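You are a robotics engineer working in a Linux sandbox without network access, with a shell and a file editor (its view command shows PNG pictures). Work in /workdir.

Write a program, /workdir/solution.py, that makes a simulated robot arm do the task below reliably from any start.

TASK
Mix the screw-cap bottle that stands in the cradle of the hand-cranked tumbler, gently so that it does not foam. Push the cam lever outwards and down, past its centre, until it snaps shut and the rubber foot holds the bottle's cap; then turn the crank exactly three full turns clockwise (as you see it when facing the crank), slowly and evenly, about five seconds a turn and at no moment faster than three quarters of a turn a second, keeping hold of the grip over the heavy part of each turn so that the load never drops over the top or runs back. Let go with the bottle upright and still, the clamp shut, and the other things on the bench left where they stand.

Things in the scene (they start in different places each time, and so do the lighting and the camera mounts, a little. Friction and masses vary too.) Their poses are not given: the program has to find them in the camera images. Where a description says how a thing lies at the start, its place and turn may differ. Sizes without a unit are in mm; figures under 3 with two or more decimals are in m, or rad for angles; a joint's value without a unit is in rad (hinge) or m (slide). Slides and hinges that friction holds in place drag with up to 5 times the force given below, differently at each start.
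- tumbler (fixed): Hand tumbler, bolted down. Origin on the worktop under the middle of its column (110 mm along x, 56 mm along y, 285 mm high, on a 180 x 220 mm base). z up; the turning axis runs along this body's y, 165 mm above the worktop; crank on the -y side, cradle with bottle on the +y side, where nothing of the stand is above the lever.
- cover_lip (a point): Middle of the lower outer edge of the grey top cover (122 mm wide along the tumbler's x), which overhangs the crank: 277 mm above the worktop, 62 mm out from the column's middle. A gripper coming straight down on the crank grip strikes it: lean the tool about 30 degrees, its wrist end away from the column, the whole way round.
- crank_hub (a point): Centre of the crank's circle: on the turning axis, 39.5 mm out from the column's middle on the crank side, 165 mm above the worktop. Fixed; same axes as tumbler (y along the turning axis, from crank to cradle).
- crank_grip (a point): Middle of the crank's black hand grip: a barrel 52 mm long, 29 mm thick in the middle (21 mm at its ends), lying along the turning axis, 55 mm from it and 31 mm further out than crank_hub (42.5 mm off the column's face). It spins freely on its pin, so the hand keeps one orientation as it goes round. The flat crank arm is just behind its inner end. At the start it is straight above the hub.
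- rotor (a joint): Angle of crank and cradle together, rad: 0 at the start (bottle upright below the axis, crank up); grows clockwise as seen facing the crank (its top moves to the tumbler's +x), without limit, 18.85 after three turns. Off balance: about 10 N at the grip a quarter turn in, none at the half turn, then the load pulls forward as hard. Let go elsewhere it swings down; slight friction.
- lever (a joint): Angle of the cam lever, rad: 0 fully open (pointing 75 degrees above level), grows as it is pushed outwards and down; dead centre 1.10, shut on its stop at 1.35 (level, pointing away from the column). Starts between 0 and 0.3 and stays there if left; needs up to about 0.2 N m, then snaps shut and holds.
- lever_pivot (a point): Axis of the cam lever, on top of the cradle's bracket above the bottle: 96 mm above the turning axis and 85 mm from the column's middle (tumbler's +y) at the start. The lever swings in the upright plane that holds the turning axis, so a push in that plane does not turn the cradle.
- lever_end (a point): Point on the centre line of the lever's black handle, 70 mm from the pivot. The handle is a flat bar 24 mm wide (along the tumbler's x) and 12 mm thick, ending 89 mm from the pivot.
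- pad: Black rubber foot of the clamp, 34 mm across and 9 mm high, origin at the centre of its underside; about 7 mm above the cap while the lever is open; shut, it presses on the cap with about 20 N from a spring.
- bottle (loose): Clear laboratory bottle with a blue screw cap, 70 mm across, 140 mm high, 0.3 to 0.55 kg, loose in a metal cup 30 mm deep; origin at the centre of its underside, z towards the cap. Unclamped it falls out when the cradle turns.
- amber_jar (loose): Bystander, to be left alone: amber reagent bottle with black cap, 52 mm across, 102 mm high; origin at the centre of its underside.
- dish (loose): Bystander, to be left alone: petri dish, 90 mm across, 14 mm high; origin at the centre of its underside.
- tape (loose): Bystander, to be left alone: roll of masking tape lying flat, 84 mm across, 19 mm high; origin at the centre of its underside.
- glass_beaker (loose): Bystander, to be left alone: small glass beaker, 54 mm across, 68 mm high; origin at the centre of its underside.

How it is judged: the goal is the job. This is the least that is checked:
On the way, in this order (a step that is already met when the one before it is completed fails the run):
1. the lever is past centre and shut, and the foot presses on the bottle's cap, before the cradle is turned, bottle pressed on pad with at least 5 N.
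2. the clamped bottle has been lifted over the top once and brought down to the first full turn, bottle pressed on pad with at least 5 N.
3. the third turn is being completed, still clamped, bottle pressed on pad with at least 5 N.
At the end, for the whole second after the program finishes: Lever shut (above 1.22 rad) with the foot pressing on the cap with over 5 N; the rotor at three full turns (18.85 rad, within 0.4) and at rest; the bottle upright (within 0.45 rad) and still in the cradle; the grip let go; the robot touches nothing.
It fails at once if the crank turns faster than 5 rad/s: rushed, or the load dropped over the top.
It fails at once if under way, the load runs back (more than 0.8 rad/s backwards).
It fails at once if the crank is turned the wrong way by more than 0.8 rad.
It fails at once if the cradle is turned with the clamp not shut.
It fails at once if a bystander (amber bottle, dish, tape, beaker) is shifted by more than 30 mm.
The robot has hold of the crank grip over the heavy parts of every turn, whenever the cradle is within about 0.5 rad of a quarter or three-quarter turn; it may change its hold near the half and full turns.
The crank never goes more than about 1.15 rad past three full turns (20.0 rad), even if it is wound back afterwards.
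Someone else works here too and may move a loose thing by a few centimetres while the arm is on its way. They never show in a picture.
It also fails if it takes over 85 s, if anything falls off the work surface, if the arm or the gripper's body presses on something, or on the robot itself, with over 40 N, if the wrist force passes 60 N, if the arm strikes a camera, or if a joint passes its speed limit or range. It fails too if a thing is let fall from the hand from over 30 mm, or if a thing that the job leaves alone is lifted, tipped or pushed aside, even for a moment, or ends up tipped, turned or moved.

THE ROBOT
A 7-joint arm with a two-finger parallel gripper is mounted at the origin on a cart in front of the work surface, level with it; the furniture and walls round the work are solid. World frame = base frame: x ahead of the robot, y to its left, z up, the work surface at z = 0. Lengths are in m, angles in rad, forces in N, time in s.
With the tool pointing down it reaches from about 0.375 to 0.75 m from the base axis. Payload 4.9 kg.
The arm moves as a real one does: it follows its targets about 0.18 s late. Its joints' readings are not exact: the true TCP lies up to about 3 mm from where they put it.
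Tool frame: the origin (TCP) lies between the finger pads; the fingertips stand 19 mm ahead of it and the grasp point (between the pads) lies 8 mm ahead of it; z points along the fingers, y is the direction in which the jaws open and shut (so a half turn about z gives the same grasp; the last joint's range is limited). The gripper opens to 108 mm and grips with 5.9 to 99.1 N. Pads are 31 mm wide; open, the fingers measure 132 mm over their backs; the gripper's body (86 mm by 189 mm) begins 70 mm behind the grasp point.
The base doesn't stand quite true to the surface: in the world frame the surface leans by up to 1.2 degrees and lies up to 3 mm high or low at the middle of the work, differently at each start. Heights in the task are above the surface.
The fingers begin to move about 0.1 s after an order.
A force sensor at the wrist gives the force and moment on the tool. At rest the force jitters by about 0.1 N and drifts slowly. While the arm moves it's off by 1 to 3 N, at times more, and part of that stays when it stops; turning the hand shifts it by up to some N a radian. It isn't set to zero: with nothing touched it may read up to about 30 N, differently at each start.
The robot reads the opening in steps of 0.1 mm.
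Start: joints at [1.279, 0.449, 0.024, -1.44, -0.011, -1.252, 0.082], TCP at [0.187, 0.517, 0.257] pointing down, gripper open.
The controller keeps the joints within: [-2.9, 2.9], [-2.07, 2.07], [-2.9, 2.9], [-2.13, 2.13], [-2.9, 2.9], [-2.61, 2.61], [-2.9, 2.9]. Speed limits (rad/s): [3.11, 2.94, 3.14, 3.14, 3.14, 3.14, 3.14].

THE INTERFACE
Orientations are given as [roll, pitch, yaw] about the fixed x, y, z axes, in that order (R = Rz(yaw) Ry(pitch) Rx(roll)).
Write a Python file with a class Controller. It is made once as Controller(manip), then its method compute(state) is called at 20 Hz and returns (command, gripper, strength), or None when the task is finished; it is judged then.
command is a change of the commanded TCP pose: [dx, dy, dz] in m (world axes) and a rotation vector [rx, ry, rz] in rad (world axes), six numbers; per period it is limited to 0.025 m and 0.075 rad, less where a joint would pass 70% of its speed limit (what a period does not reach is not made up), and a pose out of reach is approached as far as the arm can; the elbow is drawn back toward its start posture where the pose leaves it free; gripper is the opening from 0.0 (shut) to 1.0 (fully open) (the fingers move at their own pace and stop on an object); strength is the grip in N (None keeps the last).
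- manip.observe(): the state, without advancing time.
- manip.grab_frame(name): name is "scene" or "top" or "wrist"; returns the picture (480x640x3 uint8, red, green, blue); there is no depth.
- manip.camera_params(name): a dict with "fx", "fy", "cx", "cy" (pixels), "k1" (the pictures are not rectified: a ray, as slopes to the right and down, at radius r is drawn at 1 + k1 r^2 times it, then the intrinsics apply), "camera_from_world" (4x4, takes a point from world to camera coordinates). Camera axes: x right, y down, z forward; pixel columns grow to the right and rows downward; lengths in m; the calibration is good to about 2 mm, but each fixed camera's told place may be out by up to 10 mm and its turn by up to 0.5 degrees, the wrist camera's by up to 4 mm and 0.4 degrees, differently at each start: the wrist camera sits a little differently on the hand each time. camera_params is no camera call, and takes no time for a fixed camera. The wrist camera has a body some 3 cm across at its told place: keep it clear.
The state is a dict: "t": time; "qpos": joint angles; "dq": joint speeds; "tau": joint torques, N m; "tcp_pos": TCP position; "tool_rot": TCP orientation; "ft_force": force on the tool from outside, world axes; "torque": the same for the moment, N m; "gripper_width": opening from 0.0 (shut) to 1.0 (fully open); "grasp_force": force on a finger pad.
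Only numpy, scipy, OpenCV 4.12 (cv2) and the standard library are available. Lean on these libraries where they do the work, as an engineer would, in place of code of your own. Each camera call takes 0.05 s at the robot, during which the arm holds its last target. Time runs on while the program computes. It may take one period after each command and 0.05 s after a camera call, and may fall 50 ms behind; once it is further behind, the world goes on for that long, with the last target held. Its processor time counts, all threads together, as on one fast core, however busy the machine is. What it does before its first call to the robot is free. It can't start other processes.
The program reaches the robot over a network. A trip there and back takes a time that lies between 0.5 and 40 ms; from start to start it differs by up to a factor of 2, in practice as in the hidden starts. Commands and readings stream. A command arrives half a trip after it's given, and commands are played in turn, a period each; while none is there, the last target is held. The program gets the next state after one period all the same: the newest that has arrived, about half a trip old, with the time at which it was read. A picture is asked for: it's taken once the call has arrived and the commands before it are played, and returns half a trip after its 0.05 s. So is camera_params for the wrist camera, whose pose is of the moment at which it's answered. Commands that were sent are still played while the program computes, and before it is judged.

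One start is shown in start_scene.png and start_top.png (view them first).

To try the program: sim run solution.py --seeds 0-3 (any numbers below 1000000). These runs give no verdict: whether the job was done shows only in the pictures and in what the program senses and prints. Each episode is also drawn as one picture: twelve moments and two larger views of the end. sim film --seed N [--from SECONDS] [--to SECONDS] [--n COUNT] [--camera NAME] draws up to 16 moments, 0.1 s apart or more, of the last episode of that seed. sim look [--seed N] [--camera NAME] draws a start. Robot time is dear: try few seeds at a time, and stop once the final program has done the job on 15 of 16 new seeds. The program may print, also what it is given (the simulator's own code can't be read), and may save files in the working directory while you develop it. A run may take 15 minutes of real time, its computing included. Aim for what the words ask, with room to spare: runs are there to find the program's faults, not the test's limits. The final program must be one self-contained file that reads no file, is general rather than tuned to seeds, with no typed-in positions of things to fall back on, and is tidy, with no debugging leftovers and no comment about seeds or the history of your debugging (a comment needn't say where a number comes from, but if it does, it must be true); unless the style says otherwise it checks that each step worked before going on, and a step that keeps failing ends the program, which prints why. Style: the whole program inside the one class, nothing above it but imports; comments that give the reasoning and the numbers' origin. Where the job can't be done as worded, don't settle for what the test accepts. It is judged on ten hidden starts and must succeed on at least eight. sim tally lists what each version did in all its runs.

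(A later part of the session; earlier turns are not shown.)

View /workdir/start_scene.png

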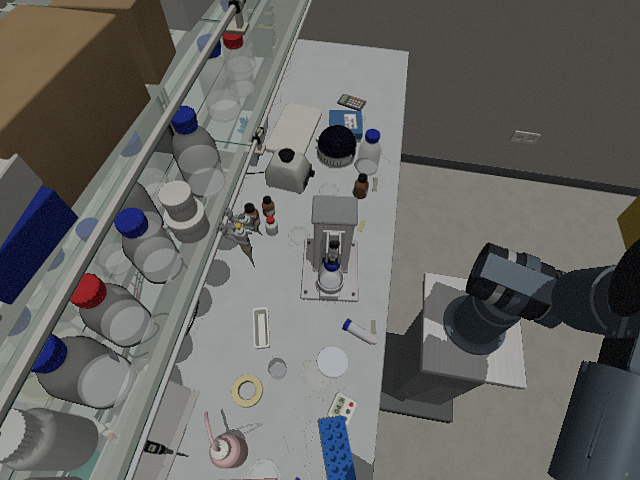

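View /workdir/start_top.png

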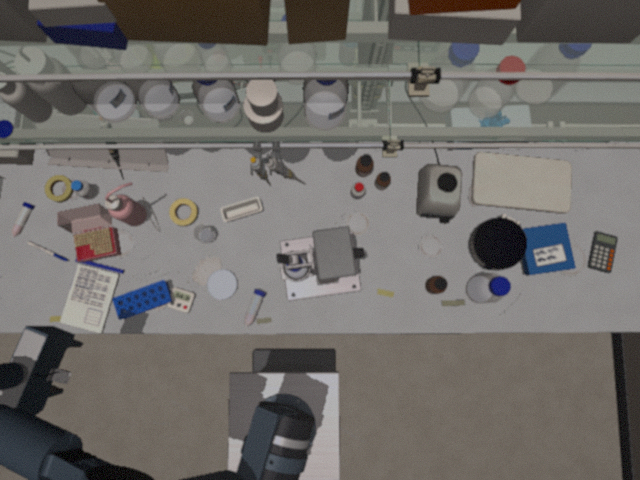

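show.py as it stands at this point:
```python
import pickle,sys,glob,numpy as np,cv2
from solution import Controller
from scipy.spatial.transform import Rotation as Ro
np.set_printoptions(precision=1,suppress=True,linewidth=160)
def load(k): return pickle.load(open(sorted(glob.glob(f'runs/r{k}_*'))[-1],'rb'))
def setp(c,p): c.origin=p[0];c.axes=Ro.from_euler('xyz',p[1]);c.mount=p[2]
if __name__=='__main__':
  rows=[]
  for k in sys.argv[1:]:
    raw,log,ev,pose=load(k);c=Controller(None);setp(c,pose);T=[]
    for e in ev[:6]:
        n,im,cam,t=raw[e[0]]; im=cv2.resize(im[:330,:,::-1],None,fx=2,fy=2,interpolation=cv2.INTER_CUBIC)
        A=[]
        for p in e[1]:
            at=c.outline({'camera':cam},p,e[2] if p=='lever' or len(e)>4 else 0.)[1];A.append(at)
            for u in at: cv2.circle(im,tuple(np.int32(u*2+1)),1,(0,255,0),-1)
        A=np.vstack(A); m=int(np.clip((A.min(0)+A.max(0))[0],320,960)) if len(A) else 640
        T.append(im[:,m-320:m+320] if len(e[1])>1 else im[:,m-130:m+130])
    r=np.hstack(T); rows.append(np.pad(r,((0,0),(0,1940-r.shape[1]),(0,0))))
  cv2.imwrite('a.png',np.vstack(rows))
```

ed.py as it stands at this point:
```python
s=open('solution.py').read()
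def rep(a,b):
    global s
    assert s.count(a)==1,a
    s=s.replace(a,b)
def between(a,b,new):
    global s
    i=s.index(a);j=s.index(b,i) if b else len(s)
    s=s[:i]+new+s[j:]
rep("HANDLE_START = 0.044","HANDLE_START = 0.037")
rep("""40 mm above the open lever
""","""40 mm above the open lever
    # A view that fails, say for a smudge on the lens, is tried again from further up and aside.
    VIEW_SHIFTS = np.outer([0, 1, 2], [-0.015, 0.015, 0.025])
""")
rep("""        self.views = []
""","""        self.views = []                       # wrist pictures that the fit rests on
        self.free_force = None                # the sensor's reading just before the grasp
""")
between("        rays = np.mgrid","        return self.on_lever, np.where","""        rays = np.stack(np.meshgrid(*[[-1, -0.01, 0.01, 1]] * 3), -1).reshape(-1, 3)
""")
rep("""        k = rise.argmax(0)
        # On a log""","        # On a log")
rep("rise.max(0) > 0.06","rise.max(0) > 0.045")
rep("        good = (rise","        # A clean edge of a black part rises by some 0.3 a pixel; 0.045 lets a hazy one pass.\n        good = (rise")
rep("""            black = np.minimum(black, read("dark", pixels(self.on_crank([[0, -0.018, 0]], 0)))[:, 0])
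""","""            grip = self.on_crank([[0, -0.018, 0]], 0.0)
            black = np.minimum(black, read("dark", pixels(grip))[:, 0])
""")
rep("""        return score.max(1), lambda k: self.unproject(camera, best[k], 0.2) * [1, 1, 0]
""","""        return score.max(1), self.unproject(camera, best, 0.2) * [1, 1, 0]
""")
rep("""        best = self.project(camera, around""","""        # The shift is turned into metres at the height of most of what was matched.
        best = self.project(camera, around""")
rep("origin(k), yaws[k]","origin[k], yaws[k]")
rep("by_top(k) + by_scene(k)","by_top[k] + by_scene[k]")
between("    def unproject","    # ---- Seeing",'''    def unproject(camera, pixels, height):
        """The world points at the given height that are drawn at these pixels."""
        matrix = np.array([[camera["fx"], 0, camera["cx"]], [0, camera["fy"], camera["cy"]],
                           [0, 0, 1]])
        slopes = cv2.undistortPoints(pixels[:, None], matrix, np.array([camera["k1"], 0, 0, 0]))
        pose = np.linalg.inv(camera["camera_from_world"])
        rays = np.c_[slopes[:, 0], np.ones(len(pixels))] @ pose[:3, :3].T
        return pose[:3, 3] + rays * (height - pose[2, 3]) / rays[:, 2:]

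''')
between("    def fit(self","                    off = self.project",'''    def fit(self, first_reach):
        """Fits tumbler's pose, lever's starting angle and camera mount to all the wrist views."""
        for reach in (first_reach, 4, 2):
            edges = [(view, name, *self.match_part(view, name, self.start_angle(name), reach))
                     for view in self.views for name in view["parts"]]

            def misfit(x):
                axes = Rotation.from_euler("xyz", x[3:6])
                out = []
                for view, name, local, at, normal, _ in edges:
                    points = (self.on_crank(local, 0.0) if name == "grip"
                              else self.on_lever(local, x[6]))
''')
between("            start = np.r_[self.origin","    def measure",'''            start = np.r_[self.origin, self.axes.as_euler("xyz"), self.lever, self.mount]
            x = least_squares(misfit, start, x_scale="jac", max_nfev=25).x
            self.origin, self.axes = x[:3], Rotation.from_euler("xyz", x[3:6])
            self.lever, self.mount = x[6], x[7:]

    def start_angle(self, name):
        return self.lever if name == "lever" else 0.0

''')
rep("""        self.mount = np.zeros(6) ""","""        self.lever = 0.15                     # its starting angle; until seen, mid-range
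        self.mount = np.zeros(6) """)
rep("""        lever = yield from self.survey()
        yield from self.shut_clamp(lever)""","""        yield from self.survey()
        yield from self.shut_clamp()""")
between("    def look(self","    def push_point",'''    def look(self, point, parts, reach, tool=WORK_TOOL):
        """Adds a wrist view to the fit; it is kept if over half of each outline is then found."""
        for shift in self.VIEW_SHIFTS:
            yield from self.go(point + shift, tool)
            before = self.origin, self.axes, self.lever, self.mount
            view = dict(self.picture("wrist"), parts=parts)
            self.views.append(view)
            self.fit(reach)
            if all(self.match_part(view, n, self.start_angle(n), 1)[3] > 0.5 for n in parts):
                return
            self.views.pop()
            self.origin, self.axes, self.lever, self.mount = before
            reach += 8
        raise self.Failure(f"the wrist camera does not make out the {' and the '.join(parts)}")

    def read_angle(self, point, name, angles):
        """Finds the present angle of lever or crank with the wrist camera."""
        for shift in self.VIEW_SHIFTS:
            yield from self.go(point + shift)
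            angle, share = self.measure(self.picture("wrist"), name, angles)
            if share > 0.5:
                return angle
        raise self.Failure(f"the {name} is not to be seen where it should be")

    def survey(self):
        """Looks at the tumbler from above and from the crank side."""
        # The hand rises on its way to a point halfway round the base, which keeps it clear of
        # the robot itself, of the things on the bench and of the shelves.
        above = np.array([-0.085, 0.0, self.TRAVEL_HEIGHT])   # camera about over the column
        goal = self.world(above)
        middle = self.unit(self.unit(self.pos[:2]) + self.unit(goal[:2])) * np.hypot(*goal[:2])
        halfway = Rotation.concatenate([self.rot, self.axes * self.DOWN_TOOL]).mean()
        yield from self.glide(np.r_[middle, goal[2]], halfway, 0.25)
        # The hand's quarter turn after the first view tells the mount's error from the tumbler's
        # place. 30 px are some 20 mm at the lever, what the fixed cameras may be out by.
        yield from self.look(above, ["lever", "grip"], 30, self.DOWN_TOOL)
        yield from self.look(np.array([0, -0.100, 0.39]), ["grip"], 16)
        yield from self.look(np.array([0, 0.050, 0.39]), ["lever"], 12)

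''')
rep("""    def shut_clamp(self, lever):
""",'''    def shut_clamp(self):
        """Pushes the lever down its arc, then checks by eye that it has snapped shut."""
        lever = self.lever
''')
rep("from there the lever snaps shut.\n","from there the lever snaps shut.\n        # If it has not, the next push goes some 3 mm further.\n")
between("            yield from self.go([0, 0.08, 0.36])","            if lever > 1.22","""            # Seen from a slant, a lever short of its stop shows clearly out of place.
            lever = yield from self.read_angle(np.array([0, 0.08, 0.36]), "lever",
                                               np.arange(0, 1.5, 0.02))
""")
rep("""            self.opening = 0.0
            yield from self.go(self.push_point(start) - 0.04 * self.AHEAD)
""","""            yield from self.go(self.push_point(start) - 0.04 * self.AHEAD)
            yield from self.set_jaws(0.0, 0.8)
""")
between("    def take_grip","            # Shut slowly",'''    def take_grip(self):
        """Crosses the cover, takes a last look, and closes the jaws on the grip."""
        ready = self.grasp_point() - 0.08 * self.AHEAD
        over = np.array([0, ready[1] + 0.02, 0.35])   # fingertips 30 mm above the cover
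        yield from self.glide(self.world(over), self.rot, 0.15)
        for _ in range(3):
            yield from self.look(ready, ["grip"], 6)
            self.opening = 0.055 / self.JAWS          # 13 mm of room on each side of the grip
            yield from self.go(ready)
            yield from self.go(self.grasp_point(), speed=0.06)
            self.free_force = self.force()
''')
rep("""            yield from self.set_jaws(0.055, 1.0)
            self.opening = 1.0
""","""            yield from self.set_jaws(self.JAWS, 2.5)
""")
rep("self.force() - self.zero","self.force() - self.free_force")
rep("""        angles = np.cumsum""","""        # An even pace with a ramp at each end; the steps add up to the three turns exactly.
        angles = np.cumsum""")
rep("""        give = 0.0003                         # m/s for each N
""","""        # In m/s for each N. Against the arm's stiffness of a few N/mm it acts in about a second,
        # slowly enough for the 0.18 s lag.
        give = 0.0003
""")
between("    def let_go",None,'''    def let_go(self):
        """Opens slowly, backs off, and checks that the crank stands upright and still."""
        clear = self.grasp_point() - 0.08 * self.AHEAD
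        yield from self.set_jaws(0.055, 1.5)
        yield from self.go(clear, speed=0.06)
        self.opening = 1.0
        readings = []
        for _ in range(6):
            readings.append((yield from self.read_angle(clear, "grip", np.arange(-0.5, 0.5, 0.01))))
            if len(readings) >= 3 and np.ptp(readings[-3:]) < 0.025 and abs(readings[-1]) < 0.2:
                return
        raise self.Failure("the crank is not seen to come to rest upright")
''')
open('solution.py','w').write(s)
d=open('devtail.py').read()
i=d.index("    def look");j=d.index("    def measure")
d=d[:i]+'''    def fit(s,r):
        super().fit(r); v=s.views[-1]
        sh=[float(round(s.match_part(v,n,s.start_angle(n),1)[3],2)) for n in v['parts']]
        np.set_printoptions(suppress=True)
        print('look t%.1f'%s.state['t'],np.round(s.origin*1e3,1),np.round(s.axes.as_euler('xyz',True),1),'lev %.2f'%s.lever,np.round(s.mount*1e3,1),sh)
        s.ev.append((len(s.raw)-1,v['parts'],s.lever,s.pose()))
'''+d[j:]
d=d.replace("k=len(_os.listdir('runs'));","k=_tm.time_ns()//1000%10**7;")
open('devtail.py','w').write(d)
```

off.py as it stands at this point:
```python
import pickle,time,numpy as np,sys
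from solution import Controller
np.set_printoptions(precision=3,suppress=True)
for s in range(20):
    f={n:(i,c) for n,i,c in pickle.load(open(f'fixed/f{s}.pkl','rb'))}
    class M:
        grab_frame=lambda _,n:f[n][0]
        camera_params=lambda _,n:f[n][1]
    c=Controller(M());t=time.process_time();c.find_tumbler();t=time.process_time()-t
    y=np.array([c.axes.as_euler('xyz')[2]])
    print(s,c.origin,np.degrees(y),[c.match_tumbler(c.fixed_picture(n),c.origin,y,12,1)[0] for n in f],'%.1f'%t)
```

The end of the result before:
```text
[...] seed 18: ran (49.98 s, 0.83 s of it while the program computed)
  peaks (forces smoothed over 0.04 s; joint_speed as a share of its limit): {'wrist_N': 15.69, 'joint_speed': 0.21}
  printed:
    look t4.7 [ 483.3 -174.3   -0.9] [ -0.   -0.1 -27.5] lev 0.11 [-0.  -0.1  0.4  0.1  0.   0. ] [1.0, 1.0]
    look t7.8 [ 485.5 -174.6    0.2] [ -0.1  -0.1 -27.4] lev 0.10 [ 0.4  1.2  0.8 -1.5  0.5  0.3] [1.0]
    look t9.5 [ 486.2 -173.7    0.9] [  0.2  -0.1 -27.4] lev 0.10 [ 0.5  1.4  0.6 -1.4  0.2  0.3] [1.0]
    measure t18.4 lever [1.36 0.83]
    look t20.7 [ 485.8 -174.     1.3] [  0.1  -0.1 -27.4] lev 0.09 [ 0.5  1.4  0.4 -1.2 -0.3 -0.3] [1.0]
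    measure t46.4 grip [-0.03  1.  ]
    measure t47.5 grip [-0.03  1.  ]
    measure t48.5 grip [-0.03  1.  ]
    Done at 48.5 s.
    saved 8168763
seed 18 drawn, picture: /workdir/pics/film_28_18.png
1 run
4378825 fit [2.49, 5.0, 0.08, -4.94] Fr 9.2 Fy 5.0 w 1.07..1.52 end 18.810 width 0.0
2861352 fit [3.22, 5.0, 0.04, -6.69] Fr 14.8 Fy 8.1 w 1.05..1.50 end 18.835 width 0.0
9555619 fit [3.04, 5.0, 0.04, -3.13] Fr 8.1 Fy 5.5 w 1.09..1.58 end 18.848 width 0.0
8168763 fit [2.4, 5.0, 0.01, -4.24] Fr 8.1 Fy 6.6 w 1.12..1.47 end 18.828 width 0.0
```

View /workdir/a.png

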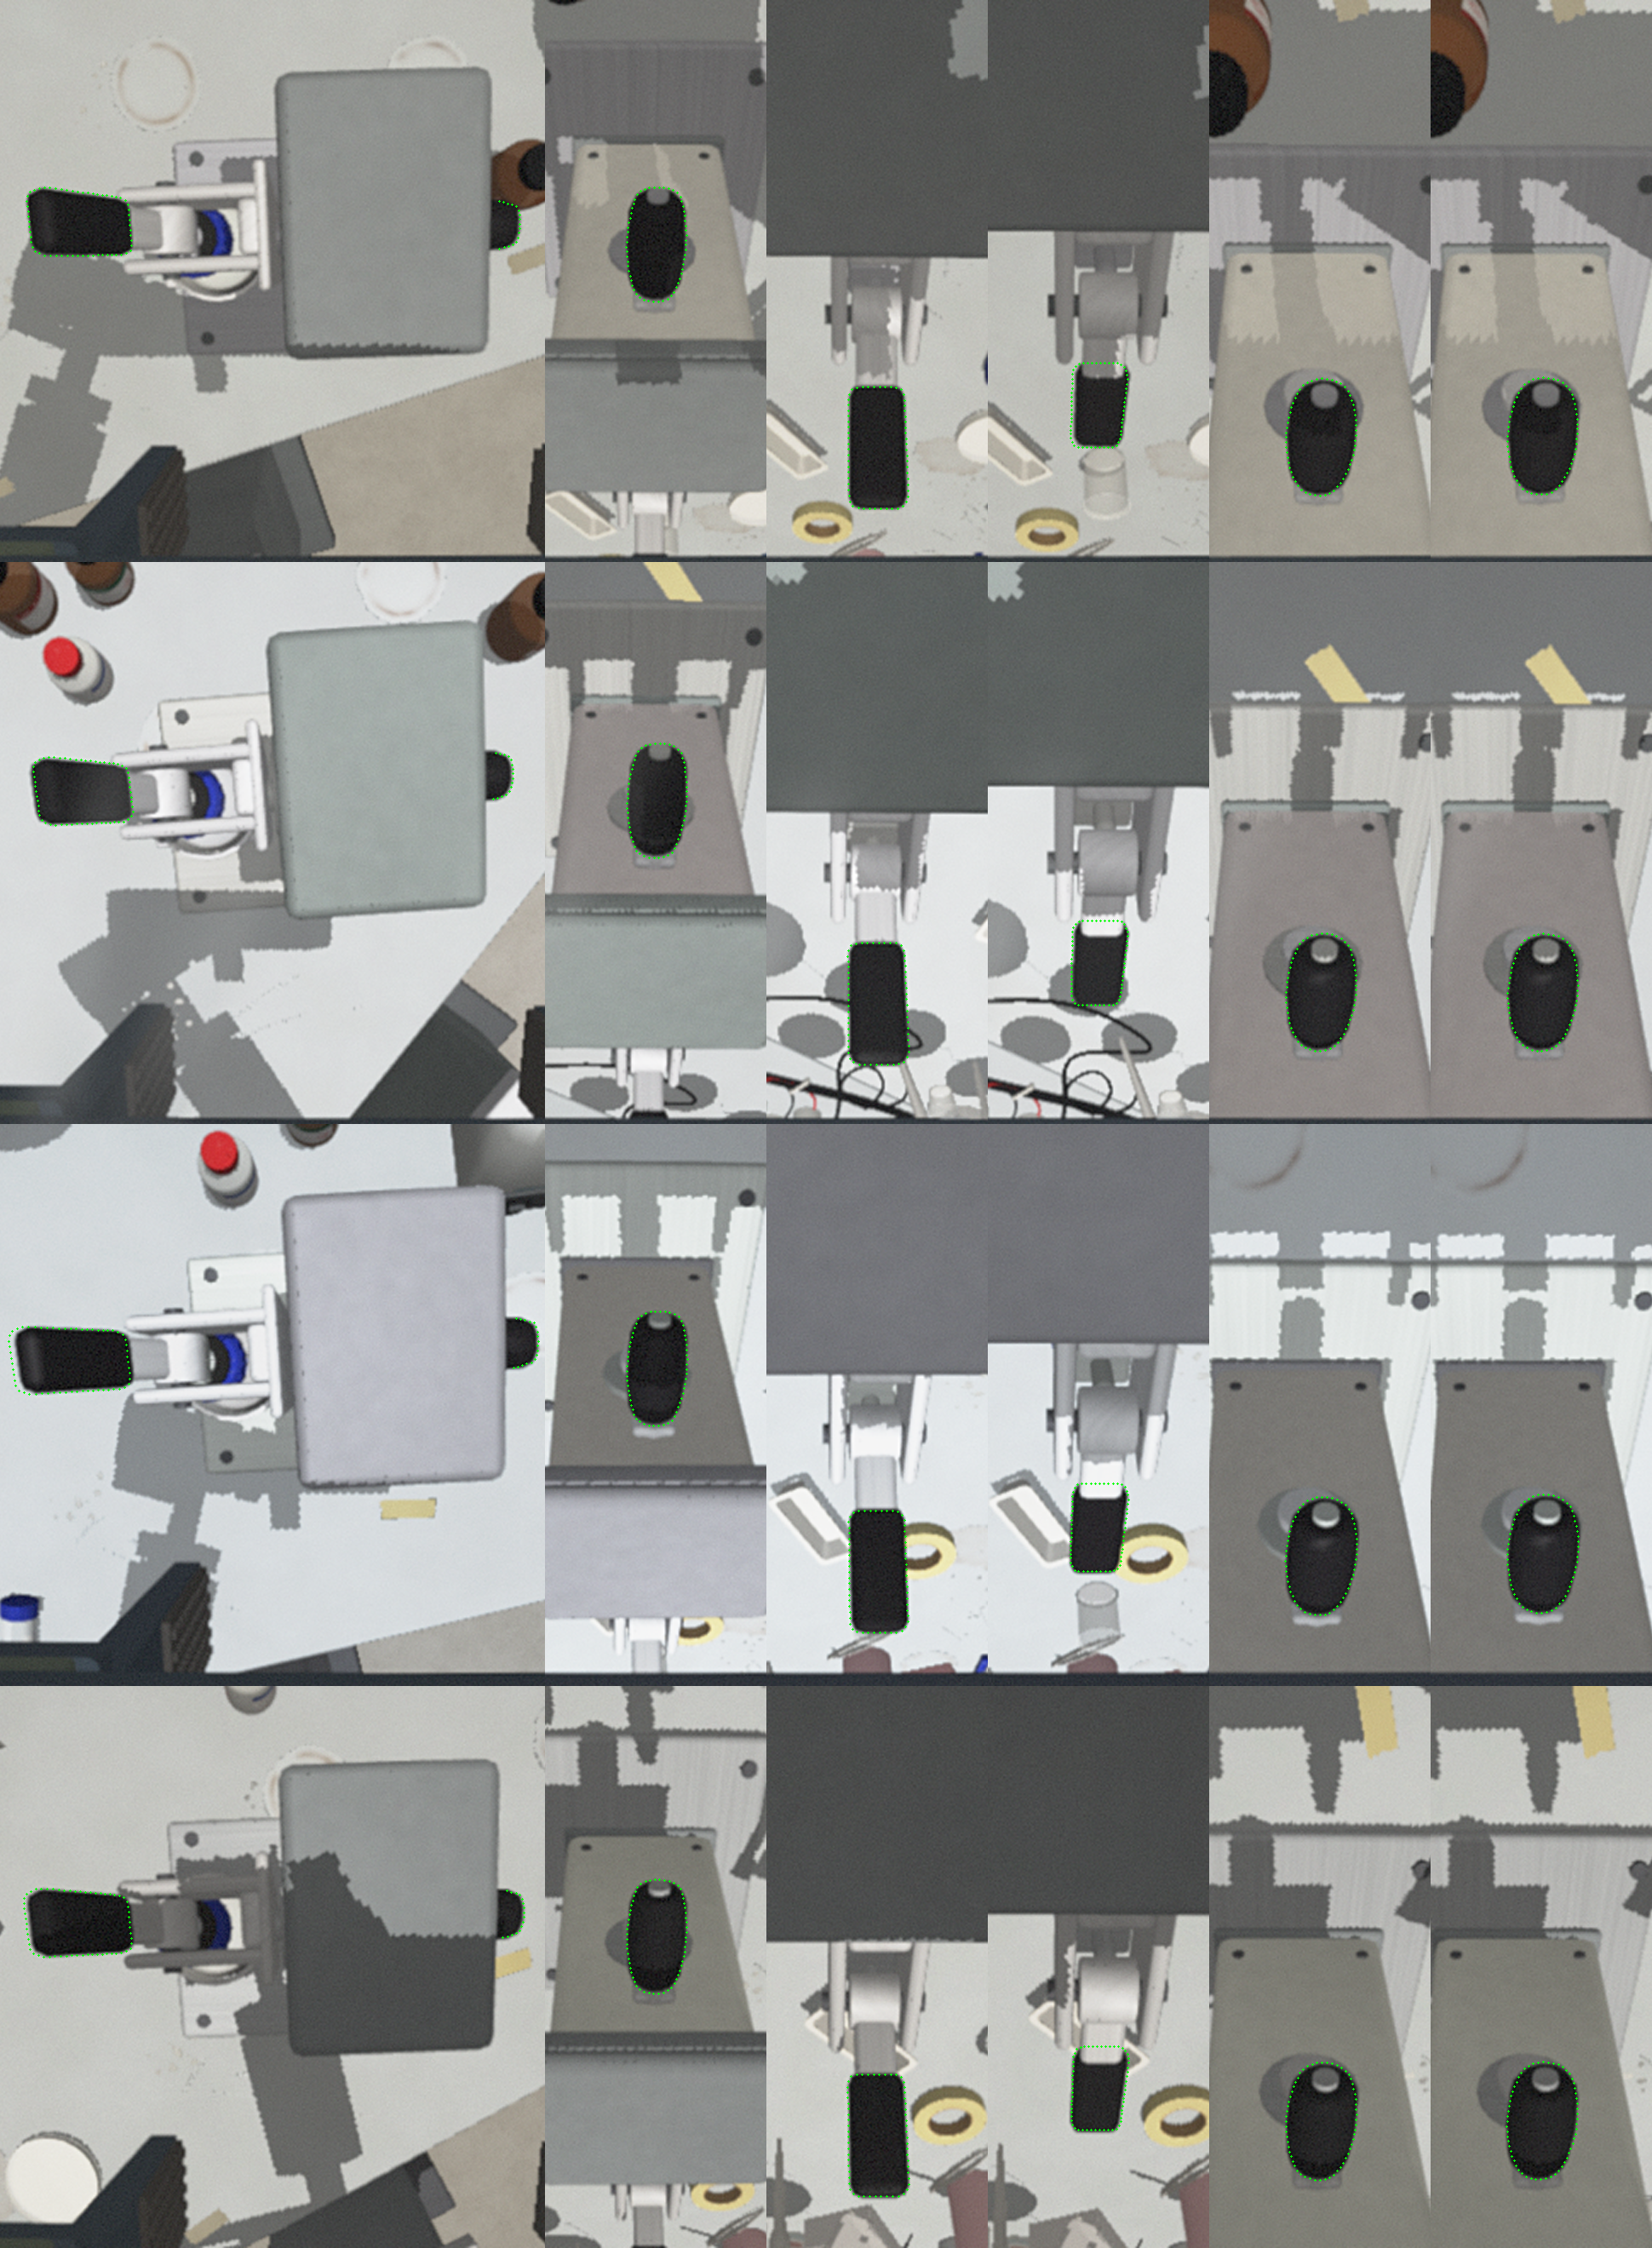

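```bash
cd /workdir; sim film --seed 10 --from 26 --to 31 --n 6 --camera wrist; sim film --seed 19 --from 13 --to 19 --n 6 --camera scene; cat solution.py | awk 'length>100'
```

```text
picture: /workdir/pics/part_0_10.png
picture: /workdir/pics/part_1_19.png
```

View /workdir/pics/part_0_10.png

View /workdir/pics/part_1_19.png

```bash
cd /workdir; cat solution.py
```

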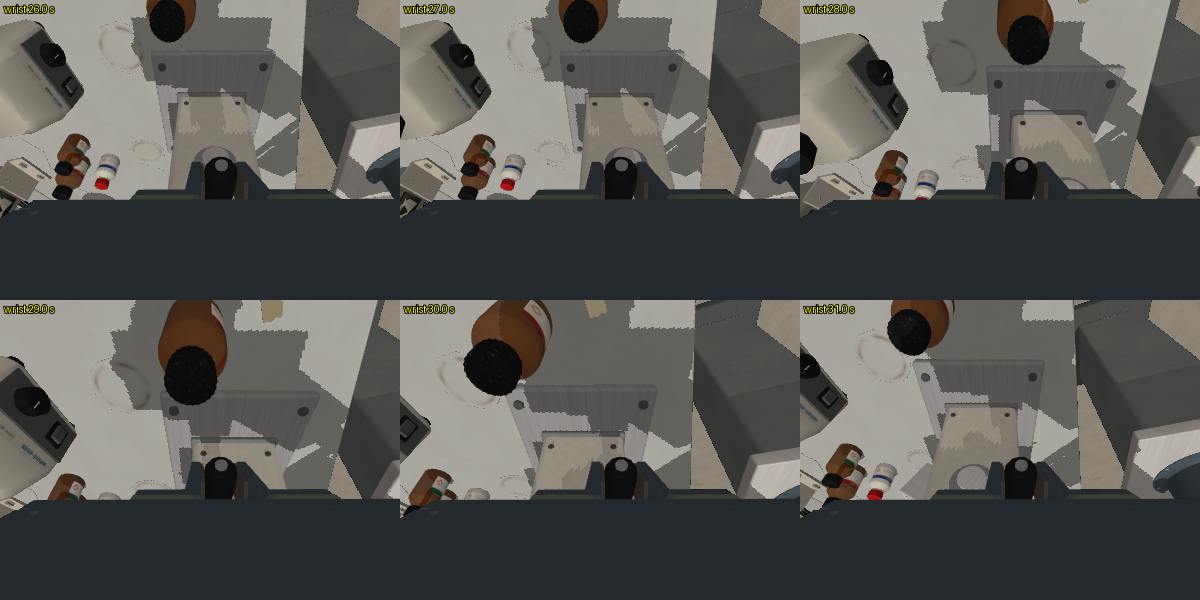

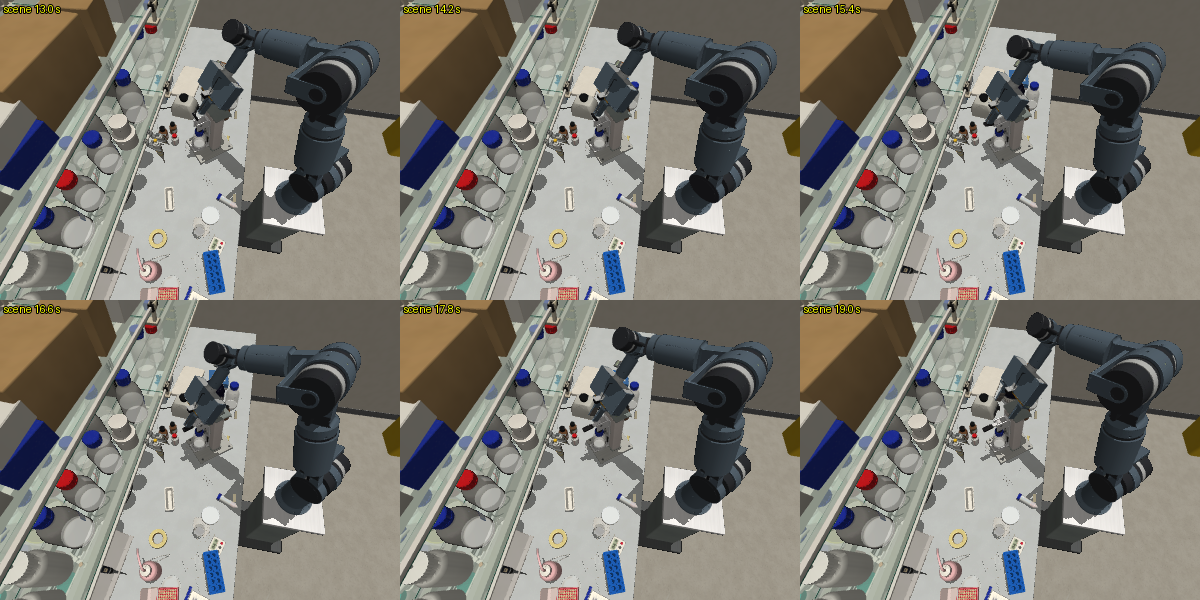

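```text
import cv2
import numpy as np
from scipy.ndimage import map_coordinates
from scipy.optimize import least_squares
from scipy.spatial.transform import Rotation


class Controller:
    """Shuts the tumbler's clamp and turns its crank three times.

    The fixed cameras find the tumbler to a centimetre or two. The wrist camera then fits the
    outlines of the two parts to be touched, both black: lever handle and crank grip. The shut
    fingertips push the lever along its arc; the jaws take the grip round its circle, whose
    centre is corrected from the wrist force on the way.

    The steps are generators that yield one command a period. Units are m, rad, N and s, and
    points are in the tumbler's frame unless they are called world.
    """

    class Failure(Exception):
        """A step did not work, and trying again did not help or is not safe."""

    DT = 0.05

    # From the task's description.
    HUB = np.array([0.0, -0.0705, 0.165])     # centre of the circle the grip's middle runs on
    CRANK = 0.055
    GRIP_THICKNESS = 0.029
    PIVOT = np.array([0.0, 0.085, 0.261])
    LEVER_OPEN = np.radians(75)               # above level, at lever angle 0
    LEVER_SHUT = 1.35
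    TURNS, TURN_TIME = 3, 5.0
    JAWS = 0.108
    TIP_AHEAD, GRASP_AHEAD, PAD_WIDTH = 0.019, 0.008, 0.031

    # Opposite corners of cover and base, and the handle's inner end. What the description does
    # not give of these was measured in wrist pictures.
    COVER = np.array([[-0.061, -0.062, 0.277], [0.061, 0.030, 0.295]])
    BASE = np.array([[-0.090, -0.095, 0.0], [0.090, 0.125, 0.012]])
    HANDLE_START = 0.037

    # One orientation serves lever and crank: jaws along the tumbler's x, camera underneath,
    # wrist leaning to the crank side. The gripper's body would pass the cover by 6 mm at a lean
    # of 30 degrees and does so by 15 mm at 36; its lowest corner then stays some 35 mm above
    # the tallest bystander, wherever that may be moved to.
    LEAN = np.radians(36)
    WORK_TOOL = Rotation.from_euler("xyz", [np.pi, LEAN, -np.pi / 2])
    DOWN_TOOL = Rotation.from_euler("x", np.pi)
    AHEAD = WORK_TOOL.apply([0, 0, 1])
    TRAVEL_HEIGHT = 0.41                      # fingertips 40 mm above the open lever
    # A view that fails, say for a smudge on the lens, is tried again from further up and aside.
    VIEW_SHIFTS = np.outer([0, 1, 2], [-0.015, 0.015, 0.025])

    def __init__(self, manip):
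        self.manip = manip
        self.state = None
        self.opening, self.strength = 1.0, 20.0
        self.pos, self.rot = None, None       # commanded TCP pose, world
        self.origin, self.axes = None, None   # tumbler's pose, world
        self.lever = 0.15                     # its starting angle; until seen, mid-range
        self.mount = np.zeros(6)              # wrist camera's error: shift and turn, own axes
        self.views = []                       # wrist pictures that the fit rests on
        self.free_force = None                # the sensor's reading just before the grasp
        self.steps = self.job()

    def compute(self, state):
        self.state = state
        try:
            return next(self.steps, None)
        except self.Failure as why:
            print(f"Stopped at {state['t']:.1f} s: {why}")
            return None

    def job(self):
        self.sync()
        self.find_tumbler()
        yield from self.survey()
        yield from self.shut_clamp()
        yield from self.take_grip()
        yield from self.turn_crank()
        yield from self.let_go()
        print(f"Done at {self.state['t']:.1f} s.")

    # ---- Geometry ----

    def world(self, points):
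        return self.origin + self.axes.apply(points)

    def on_lever(self, local, angle):
        """Places points given as (sideways, along the lever, above it) from the pivot."""
        return self.PIVOT + Rotation.from_euler("x", self.LEVER_OPEN - angle).apply(local)

    def on_crank(self, local, angle):
        """Places points given from the grip's middle."""
        return self.HUB + self.CRANK * np.array([np.sin(angle), 0, np.cos(angle)]) + local

    def part(self, name):
        """A part's placing function and points whose convex hull is its shape."""
        if name == "grip":
            y, a = np.meshgrid(np.linspace(-1, 1, 9), np.linspace(0, 2 * np.pi, 24, False))
            r = 0.0145 - 0.004 * y ** 2
            return self.on_crank, np.c_[(r * np.cos(a)).ravel(), 0.026 * y.ravel(),
                                        (r * np.sin(a)).ravel()]
        # A bar with rounded edges: the hull of a small ball in each corner.
        r = 0.004
        low = np.array([-0.012, self.HANDLE_START, -0.006]) + r
        high = np.array([0.012, 0.089, 0.006]) - r
        rays = np.stack(np.meshgrid(*[[-1, -0.01, 0.01, 1]] * 3), -1).reshape(-1, 3)
        return self.on_lever, np.where(rays > 0, high, low) + r * self.unit(rays)

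    @staticmethod
    def corners(box):
        return np.stack(np.meshgrid(*box.T), -1).reshape(-1, 3)

    @staticmethod
    def unit(vectors):
        return vectors / np.linalg.norm(vectors, axis=-1, keepdims=True)

    @staticmethod
    def project(camera, points, error=None):
        """Pixels of world points; error is a shift and a turn of the camera off its told pose."""
        pose = camera["camera_from_world"]
        seen = points @ pose[:3, :3].T + pose[:3, 3]
        if error is not None:
            seen = Rotation.from_rotvec(error[3:]).apply(seen) + error[:3]
        slope = seen[..., :2] / seen[..., 2:]
        slope = slope * (1 + camera["k1"] * (slope ** 2).sum(-1, keepdims=True))
        return slope * [camera["fx"], camera["fy"]] + [camera["cx"], camera["cy"]]

    @staticmethod
    def unproject(camera, pixels, height):
        """The world points at the given height that are drawn at these pixels."""
        matrix = np.array([[camera["fx"], 0, camera["cx"]], [0, camera["fy"], camera["cy"]],
                           [0, 0, 1]])
        slopes = cv2.undistortPoints(pixels[:, None], matrix, np.array([camera["k1"], 0, 0, 0]))
        pose = np.linalg.inv(camera["camera_from_world"])
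        rays = np.c_[slopes[:, 0], np.ones(len(pixels))] @ pose[:3, :3].T
        return pose[:3, 3] + rays * (height - pose[2, 3]) / rays[:, 2:]

    # ---- Seeing ----

    def picture(self, name):
        """Log brightness and its gradient, which depend little on how strong the light is."""
        image = cv2.GaussianBlur(self.manip.grab_frame(name), (0, 0), 1)
        light = np.log(image.max(2).astype(np.float32) + 10)
        return {"camera": self.manip.camera_params(name), "light": light,
                "gx": cv2.Sobel(light, -1, 1, 0, scale=1 / 8),
                "gy": cv2.Sobel(light, -1, 0, 1, scale=1 / 8)}

    def fixed_picture(self, name):
        """Adds maps of edge direction (faint edges count too) and of small black things."""
        view = self.picture(name)
        size = np.hypot(view["gx"], view["gy"]) + 0.02
        dark = cv2.morphologyEx(view["light"], cv2.MORPH_BLACKHAT, np.ones((17, 17)))
        return dict(view, gx=view["gx"] / size, gy=view["gy"] / size, sees_grip=name == "top",
                    dark=cv2.dilate(np.minimum(dark, 1), np.ones((3, 3))))

    def match_tumbler(self, view, around, yaws, reach, step):
        """For each yaw, the best score and world origin within reach pixels of a world point.

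        The score (0 to 1.3) counts the rims of cover and base, and black where lever and grip
        should be; the latter tells the tumbler from other boxes, and its front from its back.
        """
        camera, width = view["camera"], view["light"].shape[1]
        turns = Rotation.from_euler("z", yaws).as_matrix().transpose(0, 2, 1)
        shifts = np.mgrid[-reach:reach + 1:step, -reach:reach + 1:step].reshape(2, -1).T

        def pixels(points):
            return self.project(camera, around + points @ turns)

        def read(layer, at):
            index = np.rint(at).astype(int) @ [1, width]
            return view[layer].take(index[..., None] + shifts @ [1, width], mode="clip")

        rim, along = [], []
        for (x0, y0, _), (x1, y1, top) in (self.COVER, self.BASE):
            z = top - 0.004                   # the edges are rounded
            start = np.array([[x0, y0, z], [x1, y0, z], [x1, y1, z], [x0, y1, z]])
            end = np.roll(start, -1, 0)
            rim.extend(np.linspace(start, end, 8)[1:-1])
            along.extend([end - start] * 6)
        rim, along = np.vstack(rim), np.vstack(along)
        at = pixels(rim)
        tangent = self.unit(pixels(rim + 0.01 * along) - at).astype(np.float32)
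        edges = np.abs(read("gx", at) * tangent[..., 1:] - read("gy", at) * tangent[..., :1])
        handle = np.array([self.on_lever([0, 0.070, 0], a) for a in (0.0, 0.15, 0.3)])
        black = read("dark", pixels(handle)).max(1)
        if view["sees_grip"]:                 # its outer end, which the cover leaves free
            grip = self.on_crank([[0, -0.018, 0]], 0.0)
            black = np.minimum(black, read("dark", pixels(grip))[:, 0])
        score = edges.mean(1) + 0.3 * black
        # The shift is turned into metres at the height of most of what was matched.
        best = self.project(camera, around + [0, 0, 0.2]) + shifts[score.argmax(1)]
        return score.max(1), self.unproject(camera, best, 0.2) * [1, 1, 0]

    def find_tumbler(self):
        """Searches all the bench in reach from above; both cameras judge the best places."""
        tiles = [np.array([x, y, 0]) for x in np.arange(0.36, 0.75, 0.1)
                 for y in np.arange(-0.6, 0.61, 0.1) if np.hypot(x, y) < 0.78]
        yaws = np.radians(np.arange(-180, 180, 8))
        for _ in range(3):
            top, scene = self.fixed_picture("top"), self.fixed_picture("scene")
            places = []
            for tile in tiles:
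                score, origin = self.match_tumbler(top, tile, yaws, 21, 3)
                k = score.argmax()
                places.append((score[k], origin[k], yaws[k]))
            found = []
            for _, place, yaw in sorted(places, key=lambda p: -p[0])[:8]:
                near = yaw + np.radians(np.arange(-12, 13, 2))
                # 12 px cover the 30 mm or so by which the two calibrations can disagree.
                (a, by_top), (b, by_scene) = (self.match_tumbler(view, place, near, 12, 1)
                                              for view in (top, scene))
                k = (a + b).argmax()
                found.append((a[k] + b[k], (by_top[k] + by_scene[k]) / 2, near[k]))
            score, self.origin, yaw = max(found, key=lambda f: f[0])
            self.axes = Rotation.from_euler("z", yaw)
            if score > 1.4:                   # the tumbler scores about 1.8, clutter about 1.1
                return
        raise self.Failure("the tumbler is not to be found in the fixed cameras' pictures")

    def outline(self, view, name, angle):
        """The part's visible outline as expected: points on the part, pixels, outward normals."""
        place, cloud = self.part(name)

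        def pixels(points):
            return self.project(view["camera"], self.world(points), self.mount)

        ring = cloud[cv2.convexHull(pixels(place(cloud, angle)).astype(np.float32),
                                    returnPoints=False).ravel()]
        ring = np.vstack([ring, ring[:1]])
        drawn = pixels(place(ring, angle))
        length = np.r_[0, np.cumsum(np.linalg.norm(np.diff(drawn, axis=0), axis=1))]
        even = np.linspace(0, length[-1], 60, False)
        local = np.column_stack([np.interp(even, length, c) for c in ring.T])
        at = pixels(place(local, angle))
        normal = self.unit(np.roll(at, -1, 0) - np.roll(at, 1, 0))[:, ::-1] * [1, -1]
        normal *= np.sign(((at - at.mean(0)) * normal).sum())
        # The hand fills the picture below row 260, but for a gap between the open fingers.
        u, v = at.T
        free = (u > 5) & (u < 635) & (v > 5) & (v < np.where((u > 275) & (u < 440), 315, 250))
        if name == "grip":
            cover = cv2.convexHull(pixels(self.corners(self.COVER)).astype(np.float32))
            free &= [cv2.pointPolygonTest(cover, tuple(p), True) < -4 for p in at]
        return local[free], at[free], normal[free]

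    @staticmethod
    def rise(view, at, normal):
        """How fast the picture brightens along the normals."""
        gx, gy = (map_coordinates(view[g], [at[..., 1], at[..., 0]], order=1) for g in ("gx", "gy"))
        return gx * normal[..., 0] + gy * normal[..., 1]

    def match_part(self, view, name, angle, reach):
        """Slides the outline to where it best rings something dark, then finds each edge point.

        Returns the points on the part, their measured pixels and normals, and the share found.
        """
        local, at, normal = self.outline(view, name, angle)
        if len(at) < 12:
            return local[:0], at[:0], normal[:0], 0.0
        shifts = np.mgrid[-reach:reach + 1, -reach:reach + 1].reshape(2, -1).T
        score = np.clip(self.rise(view, at + shifts[:, None], normal), -0.1, 0.2).mean(1)
        tried = at + shifts[score.argmax()] + np.linspace(-3, 3, 25)[:, None, None] * normal
        rise = self.rise(view, tried, normal)
        # On a log scale an edge is steepest on its dark side, so the true place is taken as
        # that of the steepest rise in plain brightness.
        light = np.exp(map_coordinates(view["light"], [tried[..., 1], tried[..., 0]], order=1))
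        k = (rise * light).argmax(0)
        # A clean edge of a black part rises by some 0.3 a pixel; 0.045 lets a hazy one pass.
        good = (rise.max(0) > 0.045) & (k > 0) & (k < len(tried) - 1)
        return local[good], tried[k, np.arange(len(k))][good], normal[good], good.mean()

    def fit(self, first_reach):
        """Fits tumbler's pose, lever's starting angle and camera mount to all the wrist views."""
        for reach in (first_reach, 4, 2):
            edges = [(view, name, *self.match_part(view, name, self.start_angle(name), reach))
                     for view in self.views for name in view["parts"]]

            def misfit(x):
                axes = Rotation.from_euler("xyz", x[3:6])
                out = []
                for view, name, local, at, normal, _ in edges:
                    points = (self.on_crank(local, 0.0) if name == "grip"
                              else self.on_lever(local, x[6]))
                    off = self.project(view["camera"], x[:3] + axes.apply(points), x[7:]) - at
                    # The points of one outline err together, so each is trusted to 3 px only;
                    # arctan keeps a point on a wrong edge from pulling hard.
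                    out.append(np.arctan((off * normal).sum(1) / 2) * 2 / 3)
                # Spreads that go with the stated limits on worktop, lever and camera mount.
                return np.concatenate(out + [x[2:5] / [0.003, 0.01, 0.01], (x[6:7] - 0.15) / 0.15,
                                             x[7:10] / 0.002, x[10:] / 0.004])

            start = np.r_[self.origin, self.axes.as_euler("xyz"), self.lever, self.mount]
            x = least_squares(misfit, start, x_scale="jac", max_nfev=25).x
            self.origin, self.axes = x[:3], Rotation.from_euler("xyz", x[3:6])
            self.lever, self.mount = x[6], x[7:]

    def start_angle(self, name):
        return self.lever if name == "lever" else 0.0

    def measure(self, view, name, angles):
        """The joint angle at which the part's outline fits a view best, and the share found."""
        def score(angle):
            _, at, normal = self.outline(view, name, angle)
            return np.clip(self.rise(view, at, normal), -0.1, 0.2).sum()

        angle = max(angles, key=score)
        return angle, self.match_part(view, name, angle, 3)[3]

    # ---- Moving ----

    def sync(self):
        self.pos = np.array(self.state["tcp_pos"])
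        self.rot = Rotation.from_euler("xyz", self.state["tool_rot"])

    def command(self, pos, rot):
        change = np.r_[pos - self.pos, (rot * self.rot.inv()).as_rotvec()]
        self.pos, self.rot = pos, rot
        return change, self.opening, self.strength

    def wait(self, seconds):
        for _ in range(round(seconds / self.DT)):
            yield self.command(self.pos, self.rot)

    def force(self):
        return np.array(self.state["ft_force"])

    def ease(self, seconds):
        """Shares of the way, one a period, that start and stop smoothly."""
        n = int(np.ceil(seconds / self.DT))
        return (1 - np.cos(np.pi * np.arange(1, n + 1) / n)) / 2

    def glide(self, pos, rot, speed):
        """A straight move to a world pose, given up if the hand meets something."""
        start, start_rot, zero = self.pos, self.rot, self.force()
        turn = (rot * start_rot.inv()).as_rotvec()
        for share in self.ease(max(np.linalg.norm(pos - start) / speed,
                                   np.linalg.norm(turn) / 0.7, 0.4)):
            if np.linalg.norm(self.force() - zero) > 20:   # far above the sensor's wander
                yield self.command(self.pos + 0.015 * self.unit(start - pos), self.rot)
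                yield from self.wait(0.4)
                raise self.Failure("the hand met something on its way")
            yield self.command(start + share * (pos - start),
                               Rotation.from_rotvec(share * turn) * start_rot)

    def go(self, point, tool=WORK_TOOL, speed=0.15):
        """Moves the TCP to a point, lets the arm catch up, and checks that it is there."""
        pos, rot = self.world(point), self.axes * tool
        for _ in range(3):
            yield from self.glide(pos, rot, speed)
            yield from self.wait(0.55)        # three times the arm's lag
            off = (Rotation.from_euler("xyz", self.state["tool_rot"]) * rot.inv()).magnitude()
            if np.linalg.norm(self.state["tcp_pos"] - pos) < 0.003 and off < 0.02:
                return
            self.sync()                       # what a period did not reach was not made up
        raise self.Failure(f"the arm does not reach {np.round(pos, 3)}")

    def set_jaws(self, width, seconds):
        start = self.opening
        for self.opening in np.linspace(start, width / self.JAWS, round(seconds / self.DT)):
            yield self.command(self.pos, self.rot)
        yield from self.wait(0.3)

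    # ---- The steps ----

    def look(self, point, parts, reach, tool=WORK_TOOL):
        """Adds a wrist view to the fit; it is kept if over half of each outline is then found."""
        for shift in self.VIEW_SHIFTS:
            yield from self.go(point + shift, tool)
            before = self.origin, self.axes, self.lever, self.mount
            view = dict(self.picture("wrist"), parts=parts)
            self.views.append(view)
            self.fit(reach)
            if all(self.match_part(view, n, self.start_angle(n), 1)[3] > 0.5 for n in parts):
                return
            self.views.pop()
            self.origin, self.axes, self.lever, self.mount = before
            reach += 8
        raise self.Failure(f"the wrist camera does not make out the {' and the '.join(parts)}")

    def read_angle(self, point, name, angles):
        """Finds the present angle of lever or crank with the wrist camera."""
        for shift in self.VIEW_SHIFTS:
            yield from self.go(point + shift)
            angle, share = self.measure(self.picture("wrist"), name, angles)
            if share > 0.5:
                return angle
        raise self.Failure(f"the {name} is not to be seen where it should be")

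    def survey(self):
        """Looks at the tumbler from above and from the crank side."""
        # The hand rises on its way to a point halfway round the base, which keeps it clear of
        # the robot itself, of the things on the bench and of the shelves.
        above = np.array([-0.085, 0.0, self.TRAVEL_HEIGHT])   # camera about over the column
        goal = self.world(above)
        middle = self.unit(self.unit(self.pos[:2]) + self.unit(goal[:2])) * np.hypot(*goal[:2])
        halfway = Rotation.concatenate([self.rot, self.axes * self.DOWN_TOOL]).mean()
        yield from self.glide(np.r_[middle, goal[2]], halfway, 0.25)
        # The hand's quarter turn after the first view tells the mount's error from the tumbler's
        # place. 30 px are some 20 mm at the lever, what the fixed cameras may be out by.
        yield from self.look(above, ["lever", "grip"], 30, self.DOWN_TOOL)
        yield from self.look(np.array([0, -0.100, 0.39]), ["grip"], 16)
        yield from self.look(np.array([0, 0.050, 0.39]), ["lever"], 12)

    def push_point(self, angle):
        """The TCP at which the shut fingertips just touch the handle's upper face."""
        # Whichever edge of the tip is nearer touches: 77 mm from the pivot at first, 55 at last.
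        tilt = self.LEVER_OPEN - angle - self.LEAN
        tip = self.on_lever([0, 0.066, 0.006 + self.PAD_WIDTH / 2 * abs(np.sin(tilt))], angle)
        return tip - self.TIP_AHEAD * self.AHEAD

    def shut_clamp(self):
        """Pushes the lever down its arc, then checks by eye that it has snapped shut."""
        lever = self.lever
        # The push ends between dead centre (1.10) and the stop: from there the lever snaps shut.
        # If it has not, the next push goes some 3 mm further.
        for end in (1.27, 1.33, 1.39):
            start = lever - 0.2               # 14 mm behind the handle
            yield from self.go(self.push_point(start) - 0.04 * self.AHEAD)
            yield from self.set_jaws(0.0, 0.8)
            yield from self.go(self.push_point(start), speed=0.06)
            zero = self.force()
            for share in self.ease(3.5):
                if np.linalg.norm(self.force() - zero) > 15:   # the lever needs about 3 N
                    break
                yield self.command(self.world(self.push_point(start + share * (end - start))),
                                   self.rot)
            else:
                yield from self.wait(0.4)
            yield from self.glide(self.pos - self.axes.apply(0.03 * self.AHEAD), self.rot, 0.06)
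            self.opening = 1.0
            # Seen from a slant, a lever short of its stop shows clearly out of place.
            lever = yield from self.read_angle(np.array([0, 0.08, 0.36]), "lever",
                                               np.arange(0, 1.5, 0.02))
            if lever > 1.22:
                return
        raise self.Failure(f"the lever does not shut: it stands at {lever:.2f} rad")

    def grasp_point(self):
        # 2 mm outwards of the grip's middle, for room between fingertips and crank arm.
        return self.on_crank([0, -0.002, 0], 0.0) - self.GRASP_AHEAD * self.AHEAD

    def holding(self):
        return abs(self.state["gripper_width"] * self.JAWS - self.GRIP_THICKNESS) < 0.005

    def take_grip(self):
        """Crosses the cover, takes a last look, and closes the jaws on the grip."""
        ready = self.grasp_point() - 0.08 * self.AHEAD
        over = np.array([0, ready[1] + 0.02, 0.35])   # fingertips 30 mm above the cover
        yield from self.glide(self.world(over), self.rot, 0.15)
        for _ in range(3):
            yield from self.look(ready, ["grip"], 6)
            self.opening = 0.055 / self.JAWS          # 13 mm of room on each side of the grip
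            yield from self.go(ready)
            yield from self.go(self.grasp_point(), speed=0.06)
            self.free_force = self.force()
            # Shut slowly, lest the first pad to touch knock the crank. Pad friction carries
            # the 10 N at the heavy parts; 60 N of grip do so down to a coefficient of 0.1.
            self.strength = 60.0
            yield from self.set_jaws(0.015, 1.5)
            if self.holding():
                return
            yield from self.set_jaws(self.JAWS, 2.5)
        raise self.Failure("the jaws do not get hold of the crank grip")

    def turn_crank(self):
        """Leads the grip round at an even pace, giving way along the crank arm and the axis.

        The load acts along the circle only, so any other force means the path is off. That
        force shifts the centre, and more slowly the radius, until it is gone.
        """
        pace, ramp = 2 * np.pi / self.TURN_TIME, 0.8
        n, m = round(self.TURNS * self.TURN_TIME / self.DT), round(ramp / self.DT)
        # An even pace with a ramp at each end; the steps add up to the three turns exactly.
        angles = np.cumsum(np.convolve(np.full(n, pace * self.DT), np.full(m, 1 / m)))
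        up, side, axis = self.axes.apply([[0, 0, 1], [1, 0, 0], [0, 1, 0]])
        radius, centre = self.CRANK, self.pos - self.CRANK * up
        # In m/s for each N. Against the arm's stiffness of a few N/mm it acts in about a second,
        # slowly enough for the 0.18 s lag.
        give = 0.0003
        for angle in np.r_[angles, np.full(10, angles[-1])]:
            force = self.force() - self.free_force
            if not self.holding():
                raise self.Failure(f"the grip slipped from the jaws at {angle:.1f} rad")
            if np.linalg.norm(force) > 45:    # the jaws stay shut, so that the load cannot drop
                raise self.Failure(f"the crank jams at {angle:.1f} rad")
            arm = self.state["tcp_pos"] - centre
            outward = self.unit(arm - (arm @ axis) * axis)
            centre = centre + give * self.DT * ((force @ outward) * outward
                                                + 0.5 * (force @ axis) * axis)
            radius += 0.25 * give * self.DT * (force @ outward)
            yield self.command(centre + radius * (np.sin(angle) * side + np.cos(angle) * up),
                               self.rot)

    def let_go(self):
        """Opens slowly, backs off, and checks that the crank stands upright and still."""
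        clear = self.grasp_point() - 0.08 * self.AHEAD
        yield from self.set_jaws(0.055, 1.5)
        yield from self.go(clear, speed=0.06)
        self.opening = 1.0
        readings = []
        for _ in range(6):
            readings.append((yield from self.read_angle(clear, "grip", np.arange(-0.5, 0.5, 0.01))))
            if len(readings) >= 3 and np.ptp(readings[-3:]) < 0.025 and abs(readings[-1]) < 0.2:
                return
        raise self.Failure("the crank is not seen to come to rest upright")
```

```bash
cd /workdir; cat > ed2.py <<'E'
exec(open('ed.py').read().split('rep("HANDLE')[0])
rep("    LEVER_SHUT = 1.35\n","")
rep("score > 1.4: ","score > 1.3: ")
rep("77 mm from the pivot at first, 55 at last","78 mm from the pivot at first, 53 at last")
rep("""it acts in about a second,
        # slowly enough""","""it acts in half a second
        # or so, slowly enough""")
rep("""        for self.opening in np.linspace(start, width / self.JAWS, round(seconds / self.DT)):
""","""        for opening in np.linspace(start, width / self.JAWS, round(seconds / self.DT)):
            self.opening = float(opening)
""")
rep("""            if lever > 1.22:
""","""            if lever > 1.22:
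                print(f"Clamp shut: the lever is seen at {lever:.2f} rad.")
""")
rep("""        for angle in np.r_[angles, np.full(10, angles[-1])]:
""","""        reached = []
        for angle in np.r_[angles, np.full(10, angles[-1])]:   # the arm catches up at the end
""")
rep("""            centre = centre + give""","""            reached.append(np.arctan2(outward @ side, outward @ up))
            centre = centre + give""")
rep("""np.cos(angle) * up),
                               self.rot)
""","""np.cos(angle) * up),
                               self.rot)
        reached = np.unwrap(reached)
        if abs(reached[-1] - angles[-1]) > 0.2:
            raise self.Failure(f"the crank ends at {reached[-1]:.2f} rad, not at three turns")
        print(f"Crank turned by {reached[-1]:.2f} rad.")
""")
rep("""abs(readings[-1]) < 0.2:
""","""abs(readings[-1]) < 0.2:
                print(f"Grip let go: the crank is seen at rest, {readings[-1]:+.2f} rad off upright.")
""")
s=s.replace('''print(f"Grip let go: the crank is seen at rest, {readings[-1]:+.2f} rad off upright.")''','''print(f"Let go: the crank is seen at rest, {readings[-1]:+.2f} rad off upright.")''')
open('solution.py','w').write(s)
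E
python3 ed2.py; awk 'length>100' solution.py; cat > chk.py <<'E'
from show import *
for k in (4378825,9555619):
  raw,log,ev,pose=load(k);c=Controller(None);setp(c,pose)
  for e in ev[1:3]:
    class M:
        grab_frame=lambda _,n:raw[e[0]][1]
        camera_params=lambda _,n:raw[e[0]][2]
    c.manip=M();v=c.picture('wrist');l,at,n,sh=c.match_part(v,e[1][0],e[2] if e[1][0]=='lever' else 0,4);print('rise %.2f'%np.median(c.rise(v,at,n)))
src=open('solution.py').read().replace("            score, self.origin, yaw = max","            b=max(found,key=lambda f:f[0]);print('%.2f'%b[0],'%.2f'%max([0]+[f[0] for f in found if np.linalg.norm(f[1]-b[1])>.06]),end=' | ')\n            score, self.origin, yaw = max")
g={};exec(src,g)
for s in range(20):
    f={n:(i,c) for n,i,c in pickle.load(open(f'fixed/f{s}.pkl','rb'))}
    class M:
        grab_frame=lambda _,n:f[n][0]
        camera_params=lambda _,n:f[n][1]
    g['Controller'](M()).find_tumbler()
E
python3 chk.py
```

```text
rise 0.34
rise 0.38
rise 0.31
rise 0.39
1.87 1.37 | 1.88 1.41 | 1.82 1.23 | 1.95 1.34 | 1.88 1.35 | 1.94 1.53 | 1.75 1.25 | 1.94 1.35 | 1.98 1.27 | 1.88 1.41 | 1.87 1.20 | 1.79 1.46 | 1.93 1.50 | 1.88 1.35 | 1.79 1.32 | 1.90 1.47 | 1.96 1.42 | 1.84 1.33 | 1.87 1.30 | 1.91 1.47 |
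```

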